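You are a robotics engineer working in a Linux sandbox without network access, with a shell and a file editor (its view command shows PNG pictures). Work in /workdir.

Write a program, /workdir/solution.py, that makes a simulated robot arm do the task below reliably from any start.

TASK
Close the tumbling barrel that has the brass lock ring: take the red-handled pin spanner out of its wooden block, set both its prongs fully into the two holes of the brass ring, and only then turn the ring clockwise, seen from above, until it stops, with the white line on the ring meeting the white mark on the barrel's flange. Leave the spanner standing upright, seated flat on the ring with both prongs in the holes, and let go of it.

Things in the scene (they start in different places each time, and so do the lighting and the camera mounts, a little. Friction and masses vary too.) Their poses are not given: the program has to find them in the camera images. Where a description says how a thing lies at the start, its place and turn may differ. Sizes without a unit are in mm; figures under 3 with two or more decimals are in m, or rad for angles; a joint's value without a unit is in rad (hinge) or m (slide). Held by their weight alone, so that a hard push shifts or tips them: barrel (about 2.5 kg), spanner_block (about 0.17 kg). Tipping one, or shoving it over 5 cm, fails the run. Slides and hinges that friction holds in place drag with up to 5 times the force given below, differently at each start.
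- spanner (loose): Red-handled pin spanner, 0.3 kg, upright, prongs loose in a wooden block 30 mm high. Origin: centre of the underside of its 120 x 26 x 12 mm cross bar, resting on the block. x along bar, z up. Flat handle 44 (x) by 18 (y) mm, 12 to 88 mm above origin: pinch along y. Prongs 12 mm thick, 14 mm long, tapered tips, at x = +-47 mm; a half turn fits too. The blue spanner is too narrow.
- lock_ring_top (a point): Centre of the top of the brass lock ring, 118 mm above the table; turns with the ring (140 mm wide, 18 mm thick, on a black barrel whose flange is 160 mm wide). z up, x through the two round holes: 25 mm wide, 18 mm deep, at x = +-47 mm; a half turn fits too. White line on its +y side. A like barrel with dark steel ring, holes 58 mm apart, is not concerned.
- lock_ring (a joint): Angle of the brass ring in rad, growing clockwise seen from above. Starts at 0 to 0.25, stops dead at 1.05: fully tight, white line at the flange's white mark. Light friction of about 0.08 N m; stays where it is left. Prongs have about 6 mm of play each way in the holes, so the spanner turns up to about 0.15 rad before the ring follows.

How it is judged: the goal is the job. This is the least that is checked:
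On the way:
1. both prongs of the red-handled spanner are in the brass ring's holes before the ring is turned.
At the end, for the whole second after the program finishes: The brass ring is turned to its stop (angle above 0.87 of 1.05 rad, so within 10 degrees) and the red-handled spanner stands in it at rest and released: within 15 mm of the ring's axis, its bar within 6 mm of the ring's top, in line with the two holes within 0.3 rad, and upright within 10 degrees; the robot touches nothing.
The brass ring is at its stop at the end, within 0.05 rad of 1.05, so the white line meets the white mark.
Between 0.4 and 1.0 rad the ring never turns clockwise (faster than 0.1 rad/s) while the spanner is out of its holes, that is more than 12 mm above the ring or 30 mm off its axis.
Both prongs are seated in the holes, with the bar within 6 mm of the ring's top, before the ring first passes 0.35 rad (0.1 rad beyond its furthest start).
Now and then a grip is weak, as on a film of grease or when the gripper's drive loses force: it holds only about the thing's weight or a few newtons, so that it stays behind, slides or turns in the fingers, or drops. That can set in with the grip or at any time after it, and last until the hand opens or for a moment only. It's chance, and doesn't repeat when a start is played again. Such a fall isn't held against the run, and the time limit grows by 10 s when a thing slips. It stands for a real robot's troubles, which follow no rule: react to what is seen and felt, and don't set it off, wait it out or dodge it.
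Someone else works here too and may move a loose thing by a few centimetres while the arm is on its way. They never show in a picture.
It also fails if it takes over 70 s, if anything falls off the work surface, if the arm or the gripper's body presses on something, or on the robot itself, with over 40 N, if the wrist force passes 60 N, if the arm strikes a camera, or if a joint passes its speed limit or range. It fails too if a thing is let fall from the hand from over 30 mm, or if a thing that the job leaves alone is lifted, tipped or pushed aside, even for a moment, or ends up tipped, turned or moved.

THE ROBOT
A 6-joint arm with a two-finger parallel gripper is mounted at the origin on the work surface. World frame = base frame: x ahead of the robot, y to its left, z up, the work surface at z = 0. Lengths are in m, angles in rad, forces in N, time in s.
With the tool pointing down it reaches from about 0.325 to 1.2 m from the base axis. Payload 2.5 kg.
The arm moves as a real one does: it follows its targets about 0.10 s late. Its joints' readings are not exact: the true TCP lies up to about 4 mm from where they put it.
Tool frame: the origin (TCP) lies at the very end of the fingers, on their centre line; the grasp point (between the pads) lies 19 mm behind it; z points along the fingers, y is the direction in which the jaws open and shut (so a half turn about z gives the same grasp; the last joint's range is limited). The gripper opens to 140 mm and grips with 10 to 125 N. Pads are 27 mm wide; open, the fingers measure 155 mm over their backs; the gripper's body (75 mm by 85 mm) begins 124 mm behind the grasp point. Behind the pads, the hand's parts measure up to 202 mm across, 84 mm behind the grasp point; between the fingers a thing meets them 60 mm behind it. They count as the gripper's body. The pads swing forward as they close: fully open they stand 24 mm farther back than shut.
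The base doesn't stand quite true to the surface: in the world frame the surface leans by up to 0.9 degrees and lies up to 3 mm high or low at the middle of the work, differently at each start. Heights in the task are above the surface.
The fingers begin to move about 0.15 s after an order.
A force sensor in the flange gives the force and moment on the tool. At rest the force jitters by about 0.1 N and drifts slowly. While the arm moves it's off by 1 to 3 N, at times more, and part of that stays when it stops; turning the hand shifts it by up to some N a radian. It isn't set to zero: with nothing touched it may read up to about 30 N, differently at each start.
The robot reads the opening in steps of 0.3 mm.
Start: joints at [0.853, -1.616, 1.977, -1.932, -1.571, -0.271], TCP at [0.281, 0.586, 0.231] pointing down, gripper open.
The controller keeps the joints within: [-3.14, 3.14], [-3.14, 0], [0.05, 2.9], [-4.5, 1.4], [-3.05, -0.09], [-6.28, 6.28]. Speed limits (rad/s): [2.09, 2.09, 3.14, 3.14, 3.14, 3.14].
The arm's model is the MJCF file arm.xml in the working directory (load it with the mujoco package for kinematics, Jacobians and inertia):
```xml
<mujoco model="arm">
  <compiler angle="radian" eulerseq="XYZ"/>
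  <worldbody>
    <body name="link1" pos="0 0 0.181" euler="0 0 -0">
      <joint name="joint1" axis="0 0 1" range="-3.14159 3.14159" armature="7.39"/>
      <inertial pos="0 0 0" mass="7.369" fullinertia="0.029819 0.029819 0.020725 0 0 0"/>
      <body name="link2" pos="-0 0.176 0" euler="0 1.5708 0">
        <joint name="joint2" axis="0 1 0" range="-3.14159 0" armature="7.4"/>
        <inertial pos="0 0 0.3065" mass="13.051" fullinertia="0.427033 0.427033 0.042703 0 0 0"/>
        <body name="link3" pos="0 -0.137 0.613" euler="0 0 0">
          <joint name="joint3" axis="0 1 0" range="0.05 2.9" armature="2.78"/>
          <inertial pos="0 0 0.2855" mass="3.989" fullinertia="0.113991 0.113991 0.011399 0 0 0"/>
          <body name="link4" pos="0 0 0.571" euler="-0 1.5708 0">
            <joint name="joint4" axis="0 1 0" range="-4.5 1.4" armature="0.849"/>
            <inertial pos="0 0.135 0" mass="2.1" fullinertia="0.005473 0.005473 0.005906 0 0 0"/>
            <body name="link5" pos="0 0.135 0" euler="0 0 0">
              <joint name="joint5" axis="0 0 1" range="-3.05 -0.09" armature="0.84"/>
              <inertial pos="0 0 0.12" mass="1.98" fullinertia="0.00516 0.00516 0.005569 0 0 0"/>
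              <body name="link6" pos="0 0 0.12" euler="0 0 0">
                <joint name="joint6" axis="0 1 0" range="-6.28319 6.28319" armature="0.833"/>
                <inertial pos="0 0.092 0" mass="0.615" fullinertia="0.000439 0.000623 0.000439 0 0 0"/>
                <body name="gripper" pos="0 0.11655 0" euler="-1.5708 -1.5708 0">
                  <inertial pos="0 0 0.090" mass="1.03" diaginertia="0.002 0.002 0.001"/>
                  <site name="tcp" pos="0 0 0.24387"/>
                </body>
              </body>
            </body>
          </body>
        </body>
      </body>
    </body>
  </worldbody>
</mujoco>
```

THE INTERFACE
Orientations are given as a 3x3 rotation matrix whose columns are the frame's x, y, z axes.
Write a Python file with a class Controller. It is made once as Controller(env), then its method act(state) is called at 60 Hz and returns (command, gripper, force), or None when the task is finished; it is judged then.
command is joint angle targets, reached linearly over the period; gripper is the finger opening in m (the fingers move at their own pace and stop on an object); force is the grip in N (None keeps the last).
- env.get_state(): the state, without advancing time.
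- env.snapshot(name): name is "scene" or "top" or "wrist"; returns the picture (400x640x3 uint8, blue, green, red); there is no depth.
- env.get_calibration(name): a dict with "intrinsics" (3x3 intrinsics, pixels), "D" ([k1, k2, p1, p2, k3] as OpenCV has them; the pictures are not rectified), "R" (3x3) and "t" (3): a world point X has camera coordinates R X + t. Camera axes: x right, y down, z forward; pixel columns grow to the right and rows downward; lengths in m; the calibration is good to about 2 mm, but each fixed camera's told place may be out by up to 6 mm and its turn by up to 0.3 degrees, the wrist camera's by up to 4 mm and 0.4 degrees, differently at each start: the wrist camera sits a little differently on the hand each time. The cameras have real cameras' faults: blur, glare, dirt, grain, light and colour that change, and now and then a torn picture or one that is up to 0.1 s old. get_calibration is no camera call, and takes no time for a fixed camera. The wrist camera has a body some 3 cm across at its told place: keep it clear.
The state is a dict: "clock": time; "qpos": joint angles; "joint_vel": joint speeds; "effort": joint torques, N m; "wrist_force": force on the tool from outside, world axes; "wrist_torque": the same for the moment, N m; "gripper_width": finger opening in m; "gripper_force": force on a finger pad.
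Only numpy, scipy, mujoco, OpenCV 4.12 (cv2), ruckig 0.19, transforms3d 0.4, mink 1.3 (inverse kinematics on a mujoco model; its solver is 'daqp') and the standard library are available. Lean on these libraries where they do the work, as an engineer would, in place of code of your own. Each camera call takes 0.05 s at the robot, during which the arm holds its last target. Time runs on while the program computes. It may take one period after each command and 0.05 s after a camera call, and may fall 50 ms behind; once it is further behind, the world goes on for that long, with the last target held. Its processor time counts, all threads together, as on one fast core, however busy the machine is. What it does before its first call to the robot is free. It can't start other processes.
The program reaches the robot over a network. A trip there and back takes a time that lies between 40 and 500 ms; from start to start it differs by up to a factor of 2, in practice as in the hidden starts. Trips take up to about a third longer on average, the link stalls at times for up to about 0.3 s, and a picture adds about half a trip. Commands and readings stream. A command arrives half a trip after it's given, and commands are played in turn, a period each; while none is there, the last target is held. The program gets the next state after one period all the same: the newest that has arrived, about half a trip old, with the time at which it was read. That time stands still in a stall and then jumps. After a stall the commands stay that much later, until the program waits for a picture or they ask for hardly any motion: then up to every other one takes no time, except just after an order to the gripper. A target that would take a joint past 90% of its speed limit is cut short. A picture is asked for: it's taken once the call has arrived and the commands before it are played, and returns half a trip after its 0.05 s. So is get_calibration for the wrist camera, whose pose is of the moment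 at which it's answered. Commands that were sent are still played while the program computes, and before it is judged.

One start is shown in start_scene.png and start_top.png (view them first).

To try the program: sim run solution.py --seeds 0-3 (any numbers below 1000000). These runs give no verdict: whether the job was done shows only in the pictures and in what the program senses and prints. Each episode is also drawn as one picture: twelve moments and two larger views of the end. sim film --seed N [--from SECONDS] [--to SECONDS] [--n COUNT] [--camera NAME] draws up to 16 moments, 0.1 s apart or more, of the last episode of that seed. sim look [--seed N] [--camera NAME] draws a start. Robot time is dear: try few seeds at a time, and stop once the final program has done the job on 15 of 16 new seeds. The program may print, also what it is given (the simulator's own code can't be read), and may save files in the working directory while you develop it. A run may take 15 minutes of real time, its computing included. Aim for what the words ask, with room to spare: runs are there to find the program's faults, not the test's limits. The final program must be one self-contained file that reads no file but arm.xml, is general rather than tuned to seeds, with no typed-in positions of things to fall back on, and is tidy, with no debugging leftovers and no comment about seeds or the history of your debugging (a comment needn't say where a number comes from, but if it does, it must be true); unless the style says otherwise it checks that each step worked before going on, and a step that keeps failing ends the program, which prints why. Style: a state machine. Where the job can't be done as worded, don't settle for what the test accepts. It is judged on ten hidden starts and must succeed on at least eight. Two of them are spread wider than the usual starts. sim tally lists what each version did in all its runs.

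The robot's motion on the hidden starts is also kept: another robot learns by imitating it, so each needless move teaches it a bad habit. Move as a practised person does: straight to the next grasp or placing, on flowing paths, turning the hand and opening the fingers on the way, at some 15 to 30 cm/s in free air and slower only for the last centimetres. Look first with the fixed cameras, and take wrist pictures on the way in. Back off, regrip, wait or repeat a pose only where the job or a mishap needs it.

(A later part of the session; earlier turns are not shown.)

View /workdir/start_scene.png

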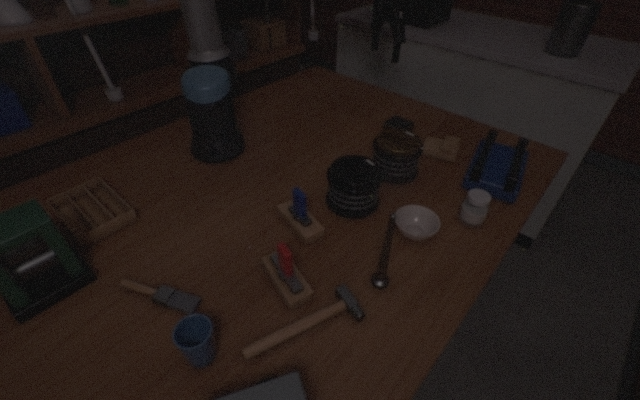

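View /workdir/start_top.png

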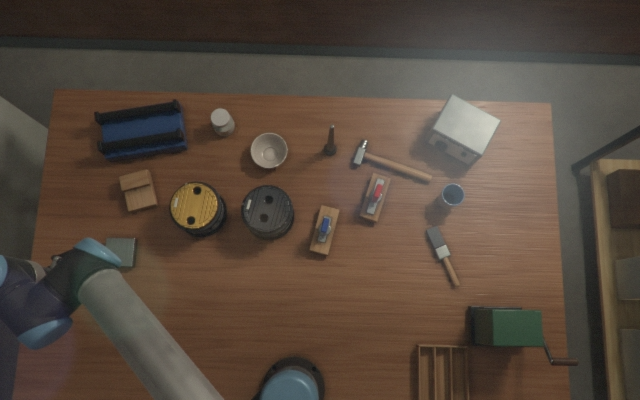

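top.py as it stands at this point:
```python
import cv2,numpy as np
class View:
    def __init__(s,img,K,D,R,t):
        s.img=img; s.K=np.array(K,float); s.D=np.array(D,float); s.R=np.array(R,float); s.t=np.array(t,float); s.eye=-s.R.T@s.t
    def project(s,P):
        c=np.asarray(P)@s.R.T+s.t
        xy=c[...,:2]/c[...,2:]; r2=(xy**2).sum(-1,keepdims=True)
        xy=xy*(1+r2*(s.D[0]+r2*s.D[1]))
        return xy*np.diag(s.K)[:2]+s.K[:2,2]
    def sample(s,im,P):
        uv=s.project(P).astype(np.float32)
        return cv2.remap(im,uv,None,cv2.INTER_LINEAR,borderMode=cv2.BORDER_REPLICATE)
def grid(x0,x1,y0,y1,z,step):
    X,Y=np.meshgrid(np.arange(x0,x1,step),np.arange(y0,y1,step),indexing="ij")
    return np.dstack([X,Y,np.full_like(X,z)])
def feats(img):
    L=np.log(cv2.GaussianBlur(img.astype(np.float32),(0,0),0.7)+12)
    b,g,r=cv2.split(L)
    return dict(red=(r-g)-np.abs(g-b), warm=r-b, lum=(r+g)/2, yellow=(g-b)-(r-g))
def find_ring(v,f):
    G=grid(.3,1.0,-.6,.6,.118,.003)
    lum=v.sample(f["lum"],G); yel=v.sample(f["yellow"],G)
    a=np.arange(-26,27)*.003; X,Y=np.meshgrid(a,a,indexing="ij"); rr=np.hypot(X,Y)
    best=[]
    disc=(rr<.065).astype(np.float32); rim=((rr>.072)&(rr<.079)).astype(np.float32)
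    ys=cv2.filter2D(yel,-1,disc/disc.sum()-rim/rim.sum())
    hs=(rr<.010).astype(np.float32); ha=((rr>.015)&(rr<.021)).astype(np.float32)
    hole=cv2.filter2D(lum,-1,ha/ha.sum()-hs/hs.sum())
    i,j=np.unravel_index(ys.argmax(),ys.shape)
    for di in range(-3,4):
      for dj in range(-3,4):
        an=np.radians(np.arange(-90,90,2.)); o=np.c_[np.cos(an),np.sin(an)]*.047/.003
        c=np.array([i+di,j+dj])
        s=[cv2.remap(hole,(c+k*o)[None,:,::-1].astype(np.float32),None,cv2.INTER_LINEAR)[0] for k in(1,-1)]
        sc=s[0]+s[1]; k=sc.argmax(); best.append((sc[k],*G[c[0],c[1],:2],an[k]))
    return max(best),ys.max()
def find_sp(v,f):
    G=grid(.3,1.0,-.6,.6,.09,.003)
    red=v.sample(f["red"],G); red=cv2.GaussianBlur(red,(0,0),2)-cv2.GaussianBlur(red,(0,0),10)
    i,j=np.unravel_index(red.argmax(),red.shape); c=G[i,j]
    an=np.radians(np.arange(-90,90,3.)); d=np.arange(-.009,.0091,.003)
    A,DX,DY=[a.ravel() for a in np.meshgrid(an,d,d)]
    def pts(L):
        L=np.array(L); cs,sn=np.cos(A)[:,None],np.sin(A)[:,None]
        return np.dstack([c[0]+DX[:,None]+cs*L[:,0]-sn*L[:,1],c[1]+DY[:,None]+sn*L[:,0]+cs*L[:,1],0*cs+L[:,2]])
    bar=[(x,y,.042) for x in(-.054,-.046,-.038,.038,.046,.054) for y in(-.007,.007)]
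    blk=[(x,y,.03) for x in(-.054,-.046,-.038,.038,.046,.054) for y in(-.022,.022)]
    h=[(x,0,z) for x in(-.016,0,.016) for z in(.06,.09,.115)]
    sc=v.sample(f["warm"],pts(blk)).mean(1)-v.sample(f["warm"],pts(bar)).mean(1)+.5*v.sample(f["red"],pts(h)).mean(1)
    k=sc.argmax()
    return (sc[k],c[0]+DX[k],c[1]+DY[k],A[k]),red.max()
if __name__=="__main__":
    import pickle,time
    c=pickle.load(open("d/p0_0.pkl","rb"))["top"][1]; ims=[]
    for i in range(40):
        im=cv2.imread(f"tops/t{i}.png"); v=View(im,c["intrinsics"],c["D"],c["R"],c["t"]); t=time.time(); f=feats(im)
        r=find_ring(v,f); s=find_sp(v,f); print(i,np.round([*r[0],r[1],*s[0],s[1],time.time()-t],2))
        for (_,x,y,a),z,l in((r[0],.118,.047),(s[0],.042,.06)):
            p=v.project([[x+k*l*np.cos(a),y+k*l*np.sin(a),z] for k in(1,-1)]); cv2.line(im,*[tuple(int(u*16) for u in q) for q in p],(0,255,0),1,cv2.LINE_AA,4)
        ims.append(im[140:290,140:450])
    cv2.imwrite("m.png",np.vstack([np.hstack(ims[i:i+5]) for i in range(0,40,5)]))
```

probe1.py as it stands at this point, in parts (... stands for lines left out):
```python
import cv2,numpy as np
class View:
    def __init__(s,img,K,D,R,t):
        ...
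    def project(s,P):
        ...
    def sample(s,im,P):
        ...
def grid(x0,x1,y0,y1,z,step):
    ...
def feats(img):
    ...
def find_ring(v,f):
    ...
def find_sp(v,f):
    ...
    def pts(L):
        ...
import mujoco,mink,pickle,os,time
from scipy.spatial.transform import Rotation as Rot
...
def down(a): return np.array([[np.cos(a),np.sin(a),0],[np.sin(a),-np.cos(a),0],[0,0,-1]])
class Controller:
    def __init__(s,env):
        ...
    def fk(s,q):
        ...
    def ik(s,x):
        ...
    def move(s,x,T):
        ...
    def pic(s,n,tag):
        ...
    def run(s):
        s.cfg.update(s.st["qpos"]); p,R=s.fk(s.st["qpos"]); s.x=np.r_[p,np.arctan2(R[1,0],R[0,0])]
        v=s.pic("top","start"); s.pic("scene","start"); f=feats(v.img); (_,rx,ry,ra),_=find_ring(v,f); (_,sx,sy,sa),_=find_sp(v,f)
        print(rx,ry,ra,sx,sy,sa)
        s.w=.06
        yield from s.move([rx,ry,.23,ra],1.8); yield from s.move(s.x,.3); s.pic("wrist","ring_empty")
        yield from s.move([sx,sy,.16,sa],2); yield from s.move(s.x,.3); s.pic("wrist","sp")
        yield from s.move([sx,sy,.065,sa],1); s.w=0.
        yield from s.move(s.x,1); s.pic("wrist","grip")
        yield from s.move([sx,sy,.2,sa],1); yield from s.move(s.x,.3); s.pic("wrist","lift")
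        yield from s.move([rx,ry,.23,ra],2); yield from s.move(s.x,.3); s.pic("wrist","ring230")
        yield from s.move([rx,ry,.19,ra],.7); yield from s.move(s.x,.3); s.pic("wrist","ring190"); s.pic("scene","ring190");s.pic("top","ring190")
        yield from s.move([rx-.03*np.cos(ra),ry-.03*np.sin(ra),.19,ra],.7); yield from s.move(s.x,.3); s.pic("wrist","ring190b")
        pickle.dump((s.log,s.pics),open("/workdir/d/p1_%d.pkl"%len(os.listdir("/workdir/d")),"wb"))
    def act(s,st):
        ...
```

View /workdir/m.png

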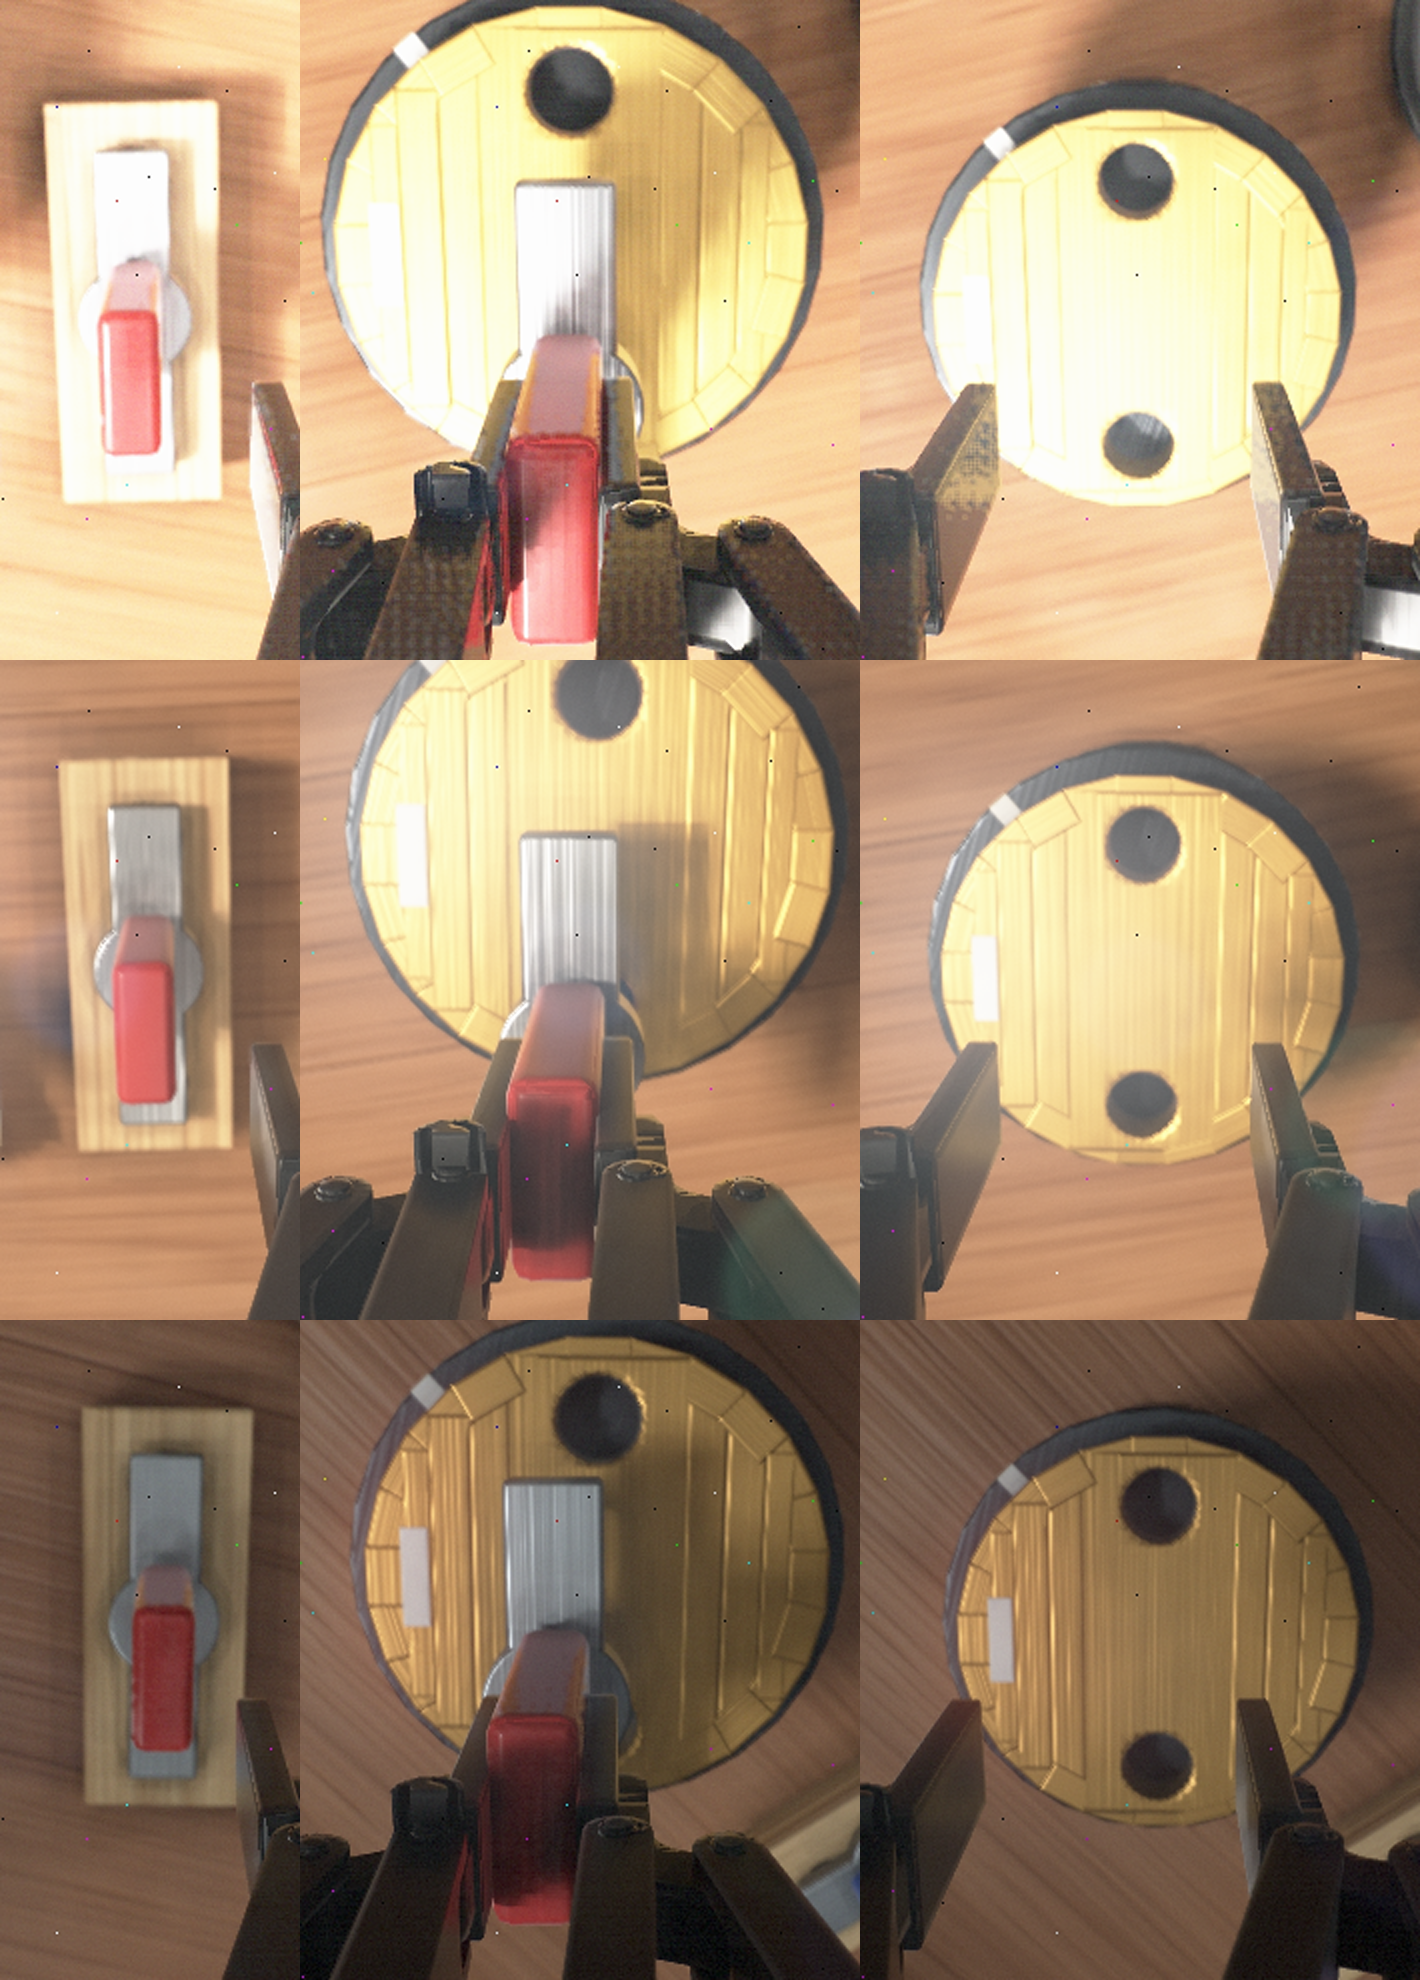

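```bash
cd /workdir; mkdir -p src; cat > src/a_vision.py <<'E'
"""Close the barrel's brass lock ring with the red pin spanner.

The overhead camera finds spanner and ring, the wrist camera refines each just before it is
touched, and the force sensor tells when the spanner is seated and the ring is at its stop.
Poses are 4x4 matrices; lengths are in m, angles in rad.
"""
from collections import deque
from enum import Enum, auto
from itertools import product

import cv2
import mink
import mujoco
import numpy as np
from ruckig import InputParameter, Ruckig, Trajectory
from scipy.interpolate import BSpline
from scipy.optimize import least_squares
from scipy.spatial.transform import Rotation

# The things.
BLOCK_TOP = 0.030
BAR = ((-0.060, 0.060), (-0.013, 0.013), (0.0, 0.012))
HANDLE = ((-0.022, 0.022), (-0.009, 0.009), (0.012, 0.088))
HUB_RADIUS = 0.022
PRONG_LENGTH = 0.014
RING_TOP = 0.118
RING_RADIUS = 0.070
HOLE_OFFSET = 0.047
HOLE_RADIUS = 0.0125
LINE_RADIUS = 0.055
MARK_RADIUS = 0.076
MARK_DEPTH = 0.015          # the flange's mark below the ring's top
TURN_RANGE = (0.80, 1.05)   # the ring's way from its start to its stop
PLAY = 0.14                 # the spanner's turn from the holes' centres to their walls

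UP = np.array([0.0, 0.0, 1.0])
RED, STEEL, BRASS, LIGHT = range(4)  # channels of View.cues


# ---------------------------------------------------------------- geometry

def pose(position=(0, 0, 0), rotvec=(0, 0, 0)):
    """Pose, or stack of poses, from position and rotation vector."""
    position = np.asarray(position, float)
    matrix = np.zeros(position.shape[:-1] + (4, 4))
    matrix[..., :3, :3] = Rotation.from_rotvec(rotvec).as_matrix()
    matrix[..., :3, 3] = position
    matrix[..., 3, 3] = 1.0
    return matrix


def apply(frame, points):
    return points @ np.swapaxes(frame[..., :3, :3], -1, -2) + frame[..., None, :3, 3]


def shifted(frame, offset):
    return pose(offset) @ frame


def turned(frame, angle):
    """The frame turned counter-clockwise about its own z axis."""
    return frame @ pose(rotvec=angle * UP)


def heading(frame):
    return np.arctan2(frame[1, 0], frame[0, 0])


def wrap(angle):
    return (angle + np.pi) % (2 * np.pi) - np.pi


def facing(frame, direction):
    """Of the frame and its half turn, the one whose x axis points along the direction."""
    return frame if frame[:2, 0] @ direction[:2] >= 0 else turned(frame, np.pi)


def corners(box):
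    return np.array(list(product(*box)))


def span(reach, step):
    count = int(round(reach / step))
    return np.arange(-count, count + 1) * step


def around(frame, xs=(0,), ys=(0,), zs=(0,), yaws=(0,), pitches=(0,), pivot=(0, 0, 0)):
    """A grid of poses near the frame: shifted along world axes, turned about the pivot."""
    turns = np.array([pose(rotvec=(0, 0, yaw)) @ pose(rotvec=pitch * frame[:3, 1])
                      for yaw, pitch in product(yaws, pitches)])
    centre = apply(frame, np.array([pivot], float))[0]
    grid = np.repeat((turns @ shifted(frame, -centre))[None], len(xs) * len(ys) * len(zs), 0)
    grid[..., :3, 3] += (centre + np.array(list(product(xs, ys, zs))))[:, None]
    return grid.reshape(-1, 4, 4)


# ---------------------------------------------------------------- outlines
# An outline has a row for each short piece of edge: its middle, half its extent, the
# direction out of the part, and the cue that is stronger inside the part than outside.

def edge(start, end, outward, cue, pieces):
    start, end = np.array(start), np.array(end)
    half = (end - start) / (2 * pieces)
    return np.array([[*(start + (2 * i + 1) * half), *half, *outward, cue] for i in range(pieces)])


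def circle(centre, radius, cue, pieces, sign=1):
    angles = np.linspace(0, 2 * np.pi, pieces, endpoint=False)
    radial = np.c_[np.cos(angles), np.sin(angles), np.zeros(pieces)]
    half = np.cross(UP, radial) * radius * 2 / pieces
    return np.c_[centre + radius * radial, half, sign * radial, np.full(pieces, cue)]


def box_face(box, axis, side, cue, piece):
    """Outline of one face of a box."""
    rows = []
    for along, across in ((axis - 1, axis - 2), (axis - 2, axis - 1)):
        for end in (0, 1):
            points = np.zeros((2, 3))
            points[:, axis], points[:, across] = box[axis][side], box[across][end]
            points[:, along] = box[along]
            pieces = max(3, round(np.ptp(box[along]) / piece))
            rows.append(edge(*points, np.eye(3)[across] * (2 * end - 1), cue, pieces))
    return np.vstack(rows)


RIM = circle((0, 0, 0), RING_RADIUS, BRASS, 48)
HOLES = np.vstack([circle((x, 0, 0), HOLE_RADIUS, BRASS, 14, -1)
                   for x in (HOLE_OFFSET, -HOLE_OFFSET)])
HANDLE_TOP = box_face(((-0.0212, 0.0212), (-0.0088, 0.0088), (0.012, 0.087)), 2, 1, RED, 0.005)
BAR_TOP = box_face(BAR, 2, 1, STEEL, 0.006)
BAR_TOP = BAR_TOP[np.abs(BAR_TOP[:, 0]) > HUB_RADIUS]
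HUB = circle((0, 0, BAR[2][1]), HUB_RADIUS, STEEL, 24)
HUB = HUB[np.abs(HUB[:, 1]) > 0.015]
STANDING = np.vstack([HANDLE_TOP, BAR_TOP, HUB])
HELD = np.vstack([HANDLE_TOP, HANDLE_TOP[HANDLE_TOP[:, 6] != 0], BAR_TOP[BAR_TOP[:, 0] > 0],
                  edge((0.022, -0.005, 0.012), (0.022, 0.005, 0.012), (1, 0, 0), RED, 3)])


# ---------------------------------------------------------------- pictures

class View:
    """A picture with its camera, and the fitting of outlines to it."""

    def __init__(self, image, calibration, camera):
        self.matrix = np.asarray(calibration["intrinsics"], float)
        self.distortion = np.asarray(calibration["D"], float)
        self.eye = camera[:3, 3]
        self.to_camera = np.linalg.inv(camera)
        blue, green, red = cv2.split(cv2.GaussianBlur(image.astype(np.float32), (0, 0), 0.9))
        level = float(np.median(red[::8, ::8])) + 10.0
        total = red + green + blue + 0.6 * level
        self.cues = cv2.merge([4 * (red - green - np.abs(green - blue)) / total,
                               4 * (blue - red) / total,
                               (red + green - blue) / level,
                               (red + green + blue) / (3 * level)])
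        self.blue = blue / level
        self.clear = np.ones(image.shape[:2], np.float32)

    def project(self, points):
        local = points @ self.to_camera[:3, :3].T + self.to_camera[:3, 3]
        x, y = local[..., 0] / local[..., 2], local[..., 1] / local[..., 2]
        r2 = x * x + y * y
        gain = 1 + r2 * (self.distortion[0] + r2 * self.distortion[1])
        return np.stack([x * gain * self.matrix[0, 0] + self.matrix[0, 2],
                         y * gain * self.matrix[1, 1] + self.matrix[1, 2]], -1)

    @staticmethod
    def read(image, pixels):
        return cv2.remap(image, pixels.astype(np.float32), None, cv2.INTER_LINEAR)

    def pixel_size(self, point):
        return np.linalg.norm(point - self.eye) / self.matrix[0, 0]

    def hull(self, points):
        return cv2.convexHull(self.project(points).astype(np.float32))

    def hide(self, points):
        """Ignore the part of the picture covered by the points' convex hull."""
        cv2.fillConvexPoly(self.clear, self.hull(points).astype(np.int32), 0.0)

    def unhidden(self, outline, frame, box):
        """The outline without the steel edges that lie behind a box of the same thing."""
        hull = self.hull(apply(frame, corners(box)))
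        gaps = [cv2.pointPolygonTest(hull, tuple(pixel), True)
                for pixel in self.project(apply(frame, outline[:, :3]))]
        return outline[(outline[:, 9] != STEEL) | (np.array(gaps) < -0.5)]

    def contrast(self, outline, frames, gap):
        """Mean fall of the cues across the outline, for each of a stack of poses."""
        inner, outer = (self.project(apply(frames, outline[:, :3] + step * outline[:, 6:9]))
                        for step in (-gap, gap))
        fall = self.read(self.cues, inner) - self.read(self.cues, outer)
        fall = fall[:, np.arange(len(outline)), outline[:, 9].astype(int)]
        return (np.tanh(2 * fall) * self.read(self.clear, inner)
                * self.read(self.clear, outer)).mean(1)

    def search(self, outline, frames, gap):
        return frames[self.contrast(outline, frames, gap).argmax()]

    def find_edges(self, outline, frame, reach):
        """For each piece, the picture's edge within reach pixels: place, normal and weight."""
        middle, end, out = (self.project(apply(frame, outline[:, :3] + offset))
                            for offset in (0, outline[:, 3:6], 0.001 * outline[:, 6:9]))
        along = end - middle
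        normal = along[:, ::-1] * (1, -1) / (np.linalg.norm(along, axis=1)[:, None] + 1e-9)
        normal *= np.sign(((out - middle) * normal).sum(1))[:, None]
        steps = span(reach + 1, 0.25)
        pixels = middle[:, None] + steps[:, None] * normal[:, None]
        profile = np.mean([self.read(self.cues, pixels + k * along[:, None])
                           for k in (-0.8, -0.4, 0, 0.4, 0.8)], 0)
        fall = profile[:, :-8] - profile[:, 8:]
        rows, cue = np.arange(len(outline)), outline[:, 9].astype(int)
        strength = fall[rows, :, cue] + 0.6 * (cue == STEEL)[:, None] * np.abs(fall[..., LIGHT])
        steps = steps[4:-4]
        best = (strength * np.exp(-0.3 * (steps / reach) ** 2)).argmax(1)
        weight = np.clip(strength[rows, best] / 0.12, 0, 1) * (np.abs(steps[best]) < reach)
        clear = self.read(self.clear, middle[:, None])[:, 0] > 0.99
        return middle + steps[best, None] * normal, normal, weight * clear, clear

    def refine(self, outline, frame, spread):
        """Fit the pose to the edges; spread is its doubt (shift, then turn) in its own axes.

        Returns the pose and the share of the visible outline that the picture bears out.
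        """
        spread = np.asarray(spread, float)
        change = np.zeros(6)

        def moved(x):
            return frame @ pose((x * spread)[:3], (x * spread)[3:])

        for reach in (5.0, 3.0, 2.0):
            found, normal, weight, clear = self.find_edges(outline, moved(change), reach)

            def misses(x):
                pixels = self.project(apply(moved(x), outline[:, :3]))
                return ((pixels - found) * normal).sum(1)

            def residuals(x):
                return np.r_[weight * np.arcsinh(misses(x)), x]

            change = least_squares(residuals, change, method="lm", ftol=1e-3, xtol=1e-3).x
        agree = (np.abs(misses(change)) < 1.5) & (weight > 0.4)
        return moved(change), agree.sum() / max(clear.sum(), 0.3 * len(outline))

    def peaks(self, cue, height, inner, outer, count):
        """Places within the arm's reach, at a height, where a cue stands out from its surround."""
        step = max(0.002, self.pixel_size(self.eye * (1, 1, 0)))
        x, y = np.meshgrid(np.arange(0.15, 1.05, step), np.arange(-0.7, 0.7, step))
        points = np.dstack([x, y, np.full_like(x, height)])
        pixels = self.project(points)
        flat = self.read(cue, pixels)
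        response = cv2.blur(flat, (int(inner / step) | 1,) * 2) \
            - cv2.blur(flat, (int(outer / step) | 1,) * 2)
        response *= self.read(self.clear, pixels) * (np.hypot(x, y) > 0.28)
        found = []
        for _ in range(count):
            row, column = np.unravel_index(response.argmax(), response.shape)
            found.append(points[row, column])
            cv2.circle(response, (int(column), int(row)), int(0.5 * outer / step), -9.0, -1)
        return found


def locate_ring(view, guess, reach, turn):
    """The ring within reach and turn of a guess, and how well it fits."""
    gap = max(0.003, 1.5 * view.pixel_size(guess[:3, 3]))
    ring = view.search(RIM, around(guess, span(reach, 0.004), span(reach, 0.004)), gap)
    near = span(0.003, 0.003)
    ring = view.search(HOLES, around(ring, near, near, yaws=span(turn, 0.05)), gap)
    ring, _ = view.refine(np.vstack([RIM, HOLES]), ring, (0.01, 0.01, 0.004, 0.004, 0.004, 0.2))
    fits = []
    for outline in (RIM, HOLES):
        _, _, weight, clear = view.find_edges(outline, ring, 2.0)
        fits.append(weight.sum() / max(clear.sum(), 0.2 * len(outline)))
    return ring, min(fits)


def survey_ring(view):
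    """The brass ring anywhere on the table, and how well it fits."""
    yellow = -view.cues[..., STEEL] - view.cues[..., RED] + view.cues[..., LIGHT]
    found = [locate_ring(view, pose(point), 0.024, np.pi / 2)
             for point in view.peaks(yellow, RING_TOP, 0.10, 0.18, 4)]
    return max(found, key=lambda fit: view.contrast(HOLES, fit[0][None], 0.005)[0] + fit[1])


def locate_standing(view, height, yaws, count):
    """The red spanner standing with its origin near a height, and how well it fits."""
    found = []
    for point in view.peaks(view.cues[..., RED], height + 0.075, 0.02, 0.07, count):
        gap = max(0.002, 1.3 * view.pixel_size(point))
        guess = pose(point - 0.075 * UP)
        shifts = span(0.014, 0.8 * gap)
        guess = view.search(HANDLE_TOP[::2], around(guess, shifts, shifts, yaws=yaws[::3]), gap)
        guess = pose(guess[:3, 3])
        shifts = span(0.004, 0.002)
        guess = view.search(STANDING, around(guess, shifts, shifts, yaws=yaws), gap)
        outline = view.unhidden(STANDING, guess, HANDLE)
        found.append(view.refine(outline, guess, (0.01, 0.01, 0.004, 0.006, 0.006, 0.2)))
    return max(found, key=lambda fit: view.contrast(STANDING, fit[0][None], gap)[0])


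def locate_held(view, guess):
    """The spanner between the shut fingers, where it may have slid or turned."""
    outline = view.unhidden(HELD, guess, HANDLE)
    best = view.search(outline, guess @ around(pose(), span(0.006, 0.0015), span(0.006, 0.0015),
                                               span(0.006, 0.003)), 0.0012)
    return view.refine(outline, best, (0.005, 0.005, 0.004, 0.006, 0.02, 0.008))


def white_bearing(view, ring, radius, depth, width, bearings):
    """Bearing on the ring, among those given, of a white patch, and how clearly it shows."""
    def whiteness(offsets):
        angles = bearings[:, None] + np.asarray(offsets) * width / radius
        rings = [np.dstack([r * np.cos(angles), r * np.sin(angles), np.full_like(angles, -depth)])
                 for r in (radius - 0.0015, radius, radius + 0.0015)]
        pixels = view.project(apply(ring, np.hstack(rings)))
        return view.read(view.blue, pixels).mean(1), view.read(view.clear, pixels).min(1)

    (patch, clear), (left, left_clear), (right, right_clear) = (
        whiteness(np.linspace(a, b, 7)) for a, b in ((-0.5, 0.5), (0.5, 1.0), (-1.0, -0.5)))
    clarity = (1 - np.maximum(left, right) / (patch + 1e-6)) * clear * left_clear * right_clear
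    return bearings[clarity.argmax()], clarity.max()


def mark_bearing(view, ring, bearings):
    return white_bearing(view, ring, MARK_RADIUS, MARK_DEPTH, 0.009, bearings)


def line_bearing(view, ring, bearings):
    return white_bearing(view, ring, LINE_RADIUS, 0.0, 0.028, bearings)


def hide_hand(view, tool, opening):
    for side in (1, -1):
        y = opening / 2
        pad = ((-0.017, 0.017), (side * (y - 0.002), side * (y + 0.012)), (-0.07, 0.002))
        links = ((-0.022, 0.022), (side * y, side * (y + 0.07)), (-0.12, -0.045))
        for box in (pad, links):
            view.hide(apply(tool, corners(box)))


def hide_spanner(view, spanner):
    hub = ((-HUB_RADIUS, HUB_RADIUS), (-HUB_RADIUS, HUB_RADIUS), BAR[2])
    for box in (BAR, HANDLE, hub):
        view.hide(apply(spanner, corners(np.add(box, (-0.0015, 0.0015)))))
E
cat > vt.py <<'E'
import sys,pickle,time
exec(open("src/a_vision.py").read())
np.set_printoptions(precision=4,suppress=True,linewidth=170)
def cam(c):
    M=np.eye(4);M[:3,:3]=c["R"];M[:3,3]=c["t"];return np.linalg.inv(M)
def draw(im,v,o,f,s=1,col=(0,255,0)):
    for a,b in zip(v.project(apply(f,o[:,:3]-.6*o[:,3:6])),v.project(apply(f,o[:,:3]+.6*o[:,3:6]))):
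        cv2.line(im,*[tuple(int(((u+.5)*s-.5)*16) for u in q) for q in (a,b)],col,1,cv2.LINE_AA,4)
def vec(f): return np.r_[f[:3,3],Rotation.from_matrix(f[:3,:3]).as_rotvec()]
if __name__=="__main__":
  if sys.argv[1]=="top":
    c=pickle.load(open("d/p0_0.pkl","rb"))["top"][1]; ims=[]
    for i in range(40):
        im=cv2.imread(f"tops/t{i}.png"); t=time.time(); v=View(im,c,cam(c))
        r,q=survey_ring(v); s,qs=locate_standing(v,.03,span(np.pi/2,.08),3)
        print(i,vec(r)[[0,1,2,5]],round(q,2),vec(s)[[0,1,2,5]],round(qs,2),v.contrast(HOLES,r[None],.005),v.contrast(STANDING,s[None],.004),round(time.time()-t,3))
        draw(im,v,HOLES,r);draw(im,v,BAR_TOP,s); ims.append(im[140:290,140:450])
    cv2.imwrite("m.png",np.vstack([np.hstack(ims[i:i+5]) for i in range(0,40,5)]))
  else:
    rows=[]
    for k in (2,3,4):
        log,pics=pickle.load(open(f"d/p1_{k}.pkl","rb")); row=[]
        for tag,n,im,c,x,st in pics:
            if n!="wrist" or tag in("grip","lift"): continue
            tool=pose(x[:3],(0,0,x[3]))@pose(rotvec=(np.pi,0,0)); t=time.time(); v=View(im,c,cam(c)); big=cv2.resize(im,None,fx=2,fy=2,interpolation=cv2.INTER_CUBIC)
            if tag=="sp":
                hide_hand(v,tool,.06); s,q=locate_standing(v,.03,x[3]+span(.5,.06),1); print(k,tag,vec(s),q,time.time()-t); draw(big,v,v.unhidden(STANDING,s,HANDLE),s,2)
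                sp=s; grip=np.linalg.inv(pose([*x[:2],.065],(0,0,x[3]))@pose(rotvec=(np.pi,0,0)))@s; print("  grip",grip[:3,3])
            else:
                if tag!="ring_empty":
                    s,q=locate_held(v,tool@pose([grip[0,3],0,grip[2,3]],(np.pi,0,0))); print("    held",vec(pose(rotvec=(np.pi,0,0))@np.linalg.inv(tool)@s),q,time.time()-t); draw(big,v,HELD,s,2); hide_spanner(v,s)
                hide_hand(v,tool,st["gripper_width"])
                r,q=locate_ring(v,pose([*x[:2],.118],(0,0,x[3])),.056,.4)
                print(k,tag,vec(r),q,np.array(mark_bearing(v,r,np.arange(.2,1.2,.005))),np.array(line_bearing(v,r,np.arange(1.2,1.9,.005))),time.time()-t); draw(big,v,np.vstack([RIM,HOLES]),r,2,(255,0,0))
                draw(big,v,circle((0,0,-MARK_DEPTH),MARK_RADIUS,0,80),r,2,(0,0,255))
                big[cv2.resize(v.clear,None,fx=2,fy=2)<.5,0]//=2
            if tag!="ring190b": row.append(big[40:700,(460 if tag=="sp" else 340):(760 if tag=="sp" else 880)])
        rows.append(np.hstack(row))
    cv2.imwrite("m2.png",np.vstack(rows))
E
export OMP_NUM_THREADS=1 OPENBLAS_NUM_THREADS=1; python vt.py top; python vt.py w
```

View /workdir/m2.png

```text
0 [ 0.5816  0.29    0.1179 -0.2502] 1.0 [ 0.7499  0.4376  0.031  -1.4014] 0.68 [0.9537] [0.5151] 0.138
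1 [0.4258 0.1084 0.1199 0.7911] 1.0 [ 0.6014 -0.2571  0.0298  0.2409] 1.0 [0.9869] [0.5012] 0.128
2 [ 0.5716  0.2714  0.1189 -0.1773] 1.0 [ 0.5369 -0.2934  0.0299 -0.0132] 0.95 [0.9997] [0.5451] 0.117
3 [0.492  0.1457 0.1173 0.5149] 1.0 [ 0.5861 -0.1834  0.0303 -0.0447] 0.94 [0.9947] [0.4703] 0.117
4 [ 0.5746  0.3509  0.1161 -0.002 ] 1.0 [ 0.5499 -0.3141  0.0292  0.2488] 0.98 [0.9578] [0.5337] 0.116
5 [0.5963 0.0068 0.1166 0.2376] 1.0 [ 0.7422  0.4497  0.0302 -1.2616] 0.77 [0.9874] [0.4842] 0.119
6 [0.4384 0.2384 0.1199 0.2465] 1.0 [ 0.5436 -0.2613  0.0297 -0.0694] 0.92 [0.9667] [0.4724] 0.115
7 [0.4382 0.1725 0.1197 0.0801] 1.0 [ 0.535  -0.2108  0.0295 -0.5286] 1.0 [0.9923] [0.5685] 0.121
8 [0.6657 0.2166 0.1171 0.7608] 1.0 [ 0.464  -0.2219  0.0295 -0.6345] 0.96 [0.9805] [0.5842] 0.12
9 [0.6543 0.0315 0.1173 0.5782] 1.0 [ 0.6157 -0.2198  0.0295 -0.4184] 0.9 [0.9732] [0.4621] 0.108
10 [ 0.5338  0.2321  0.1164 -0.1277] 1.0 [ 0.4881 -0.3898  0.0294 -0.3328] 0.95 [0.9751] [0.5435] 0.111
11 [ 0.45    0.3171  0.1155 -0.1684] 1.0 [ 0.7558  0.4134  0.0307 -1.4674] 0.6 [0.8756] [0.3328] 0.113
12 [ 0.6555  0.1684  0.1202 -0.0993] 1.0 [ 0.6165 -0.1309  0.0294 -0.0452] 0.97 [0.9928] [0.5505] 0.111
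13 [0.5622 0.0877 0.1177 0.1073] 1.0 [ 0.5905 -0.0739  0.0296 -0.2506] 0.97 [0.9966] [0.5597] 0.115
14 [0.526  0.1499 0.1191 0.8376] 1.0 [ 0.4628 -0.0932  0.0297  0.4786] 0.97 [0.9949] [0.5419] 0.115
15 [ 0.5857  0.3256  0.1163 -0.25  ] 1.0 [ 0.6893  0.5472  0.0301 -1.3329] 0.71 [0.9805] [0.529] 0.114
16 [ 0.5563 -0.0072  0.119   0.1515] 1.0 [ 0.4408 -0.1938  0.03   -0.8244] 0.96 [0.9906] [0.5608] 0.116
17 [0.6448 0.2865 0.1186 0.2096] 1.0 [ 0.7558  0.4338  0.0311 -1.5074] 0.66 [0.9934] [0.4904] 0.126
18 [0.6206 0.0964 0.1192 0.0292] 1.0 [ 0.5443 -0.1812  0.0292  0.4104] 0.95 [0.9597] [0.4498] 0.119
19 [ 0.5318  0.1487  0.1163 -0.1304] 1.0 [ 0.4174 -0.3517  0.0289 -0.0198] 1.0 [0.9854] [0.5313] 0.117
20 [0.5942 0.121  0.116  0.4897] 1.0 [ 0.4663 -0.158   0.0291 -0.2347] 0.94 [0.977] [0.574] 0.118
21 [ 0.6899  0.2207  0.1194 -0.0016] 1.0 [ 0.7541  0.5873  0.0307 -1.3987] 0.75 [0.994] [0.5591] 0.11
22 [0.6313 0.1703 0.1187 0.5637] 1.0 [ 0.4654 -0.273   0.0297  0.066 ] 0.95 [0.9987] [0.4725] 0.115
23 [ 0.5132  0.2015  0.117  -0.1843] 1.0 [ 0.5272 -0.237   0.0295 -0.2754] 1.0 [0.9853] [0.5943] 0.113
24 [0.5213 0.1481 0.1162 0.4198] 1.0 [ 0.5625 -0.1439  0.0292  0.6922] 1.0 [0.9978] [0.5383] 0.113
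25 [0.4661 0.2818 0.1152 0.2364] 1.0 [ 0.5587 -0.2143  0.0294 -0.6051] 0.97 [0.9854] [0.5181] 0.109
26 [0.4863 0.2974 0.1174 0.5195] 1.0 [ 0.4803 -0.4257  0.0297  0.3848] 1.0 [0.9772] [0.5391] 0.116
27 [0.6065 0.1172 0.1169 0.1895] 1.0 [ 0.4683 -0.0456  0.0294  0.2676] 0.99 [0.9901] [0.5985] 0.125
28 [ 0.4752  0.3427  0.1141 -0.1922] 1.0 [ 0.6975  0.5703  0.0308 -1.3555] 0.78 [0.9678] [0.483] 0.115
29 [0.3959 0.2471 0.1193 0.1837] 1.0 [ 0.5005 -0.3653  0.0301  0.4939] 1.0 [0.9981] [0.5405] 0.114
30 [0.4435 0.1918 0.1191 0.3922] 1.0 [ 0.4807 -0.1864  0.03    0.1265] 1.0 [0.9957] [0.5869] 0.123
31 [0.6277 0.0896 0.1178 0.2612] 1.0 [ 0.3276 -0.3131  0.0299  0.1129] 1.0 [0.9867] [0.489] 0.118
32 [0.6245 0.0959 0.1182 0.1769] 1.0 [ 0.5288 -0.252   0.0296  0.2821] 1.0 [0.9892] [0.4394] 0.115
33 [0.6419 0.1206 0.1211 0.1196] 1.0 [ 0.4673 -0.184   0.0301 -0.4878] 0.97 [0.9843] [0.5726] 0.112
34 [0.5454 0.3195 0.1143 0.4224] 1.0 [ 0.6109 -0.1896  0.0291  0.4686] 1.0 [0.9829] [0.4971] 0.109
35 [0.543  0.1427 0.1194 0.9771] 1.0 [ 0.6081 -0.1413  0.0303  0.1638] 0.94 [0.9622] [0.5025] 0.113
36 [0.4178 0.4067 0.1206 0.2727] 1.0 [ 0.5351 -0.1538  0.03    0.1867] 0.93 [0.9847] [0.5319] 0.114
37 [0.4164 0.1698 0.1192 0.5317] 1.0 [ 0.4751 -0.0333  0.03   -0.0403] 0.94 [0.9704] [0.477] 0.115
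38 [0.5204 0.3001 0.1161 0.6119] 1.0 [ 0.4088 -0.1599  0.0291 -0.2441] 0.94 [0.9819] [0.5963] 0.118
39 [0.5754 0.21   0.1183 0.1567] 1.0 [ 0.7136  0.5753  0.0303 -1.3771] 0.8 [0.9956] [0.5915] 0.118
2 ring_empty [ 0.5808  0.2925  0.1272  0.0003 -0.0007 -0.2441] 0.8011519082805567 [0.69   0.3717] [ 1.25 -0.  ] 0.03644847869873047
2 sp [ 0.6145 -0.092   0.0279  0.0108 -0.0008  0.2286] 0.84375 0.18009567260742188
  grip [-0.0062 -0.0023  0.0371]
    held [-0.0067  0.0005 -0.032   0.0015  0.0226 -0.0014] 0.8823529411764706 0.018564939498901367
2 ring230 [ 0.5809  0.2926  0.1281  0.0004 -0.0001 -0.2436] 0.8928571428571428 [0.69   0.3161] [1.53   0.0137] 0.03568315505981445
    held [-0.0066  0.0002 -0.032  -0.0005  0.0205  0.0004] 0.9607843137254902 0.01758885383605957
2 ring190 [ 0.5809  0.2923  0.1274  0.0003 -0.     -0.2495] 0.8928571428571428 [0.695  0.3203] [ 1.305 -0.   ] 0.03490757942199707
    held [-0.0067  0.0002 -0.0317 -0.001   0.0243 -0.0005] 0.9411764705882353 0.016418933868408203
2 ring190b [ 0.5806  0.2924  0.1276  0.0006  0.0002 -0.2507] 0.9973665144708423 [0.69   0.4426] [1.595 0.065] 0.0328061580657959
3 ring_empty [ 0.5667  0.2941  0.1221 -0.0001 -0.0008 -0.1897] 1.0 [0.72   0.2205] [ 1.26 -0.  ] 0.025086402893066406
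3 sp [ 0.5257 -0.2659  0.0222  0.0077 -0.0001 -0.0276] 0.8 0.11661291122436523
  grip [-0.0052  0.0022  0.0428]
    held [-0.0058  0.0002 -0.0397 -0.017   0.0191 -0.0119] 0.8823529411764706 0.016496896743774414
3 ring230 [ 0.5668  0.2941  0.1232  0.0001 -0.     -0.1919] 0.8928571428571428 [0.72   0.2039] [1.53   0.1805] 0.03370046615600586
    held [-0.0057  0.0007 -0.0397 -0.0123  0.0174 -0.0102] 0.7647058823529411 0.017833232879638672
3 ring190 [ 0.5832  0.2852  0.1228  0.     -0.     -0.189 ] 1.0 [0.715  0.2067] [1.535  0.1844] 0.03437018394470215
    held [-0.0039  0.0007 -0.0383 -0.0085  0.0047 -0.0112] 0.803921568627451 0.017380714416503906
3 ring190b [ 0.5831  0.285   0.1227 -0.0001 -0.0004 -0.1888] 1.0 [0.72   0.2405] [1.54  0.182] 0.03481745719909668
4 ring_empty [ 0.4336  0.095   0.1216 -0.0001  0.0001  0.7918] 1.0 [0.775  0.3728] [ 1.245 -0.   ] 0.024007081985473633
4 sp [ 0.6104 -0.2691  0.025   0.0009  0.0069  0.2486] 0.8769230769230769 0.1376967430114746
  grip [-0.0008  0.0082  0.04  ]
    held [-0.0004  0.0044 -0.0354 -0.008   0.0278 -0.014 ] 0.8235294117647058 0.016910552978515625
4 ring230 [0.4337 0.0949 0.1217 0.0002 0.0002 0.7888] 1.0 [0.775  0.3547] [1.48   0.1946] 0.0322260856628418
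    held [-0.0005  0.0046 -0.0359 -0.0053  0.0264 -0.0112] 0.7843137254901961 0.01772761344909668
4 ring190 [0.4339 0.095  0.1216 0.0003 0.0004 0.7823] 1.0 [0.785  0.3395] [ 1.31 -0.  ] 0.03375744819641113
    held [-0.0009  0.0046 -0.0362 -0.0042  0.0299 -0.01  ] 0.7843137254901961 0.016997337341308594
4 ring190b [0.4337 0.0948 0.1218 0.0001 0.0001 0.7924] 1.0 [0.775  0.3884] [1.575  0.4167] 0.0343170166015625
```

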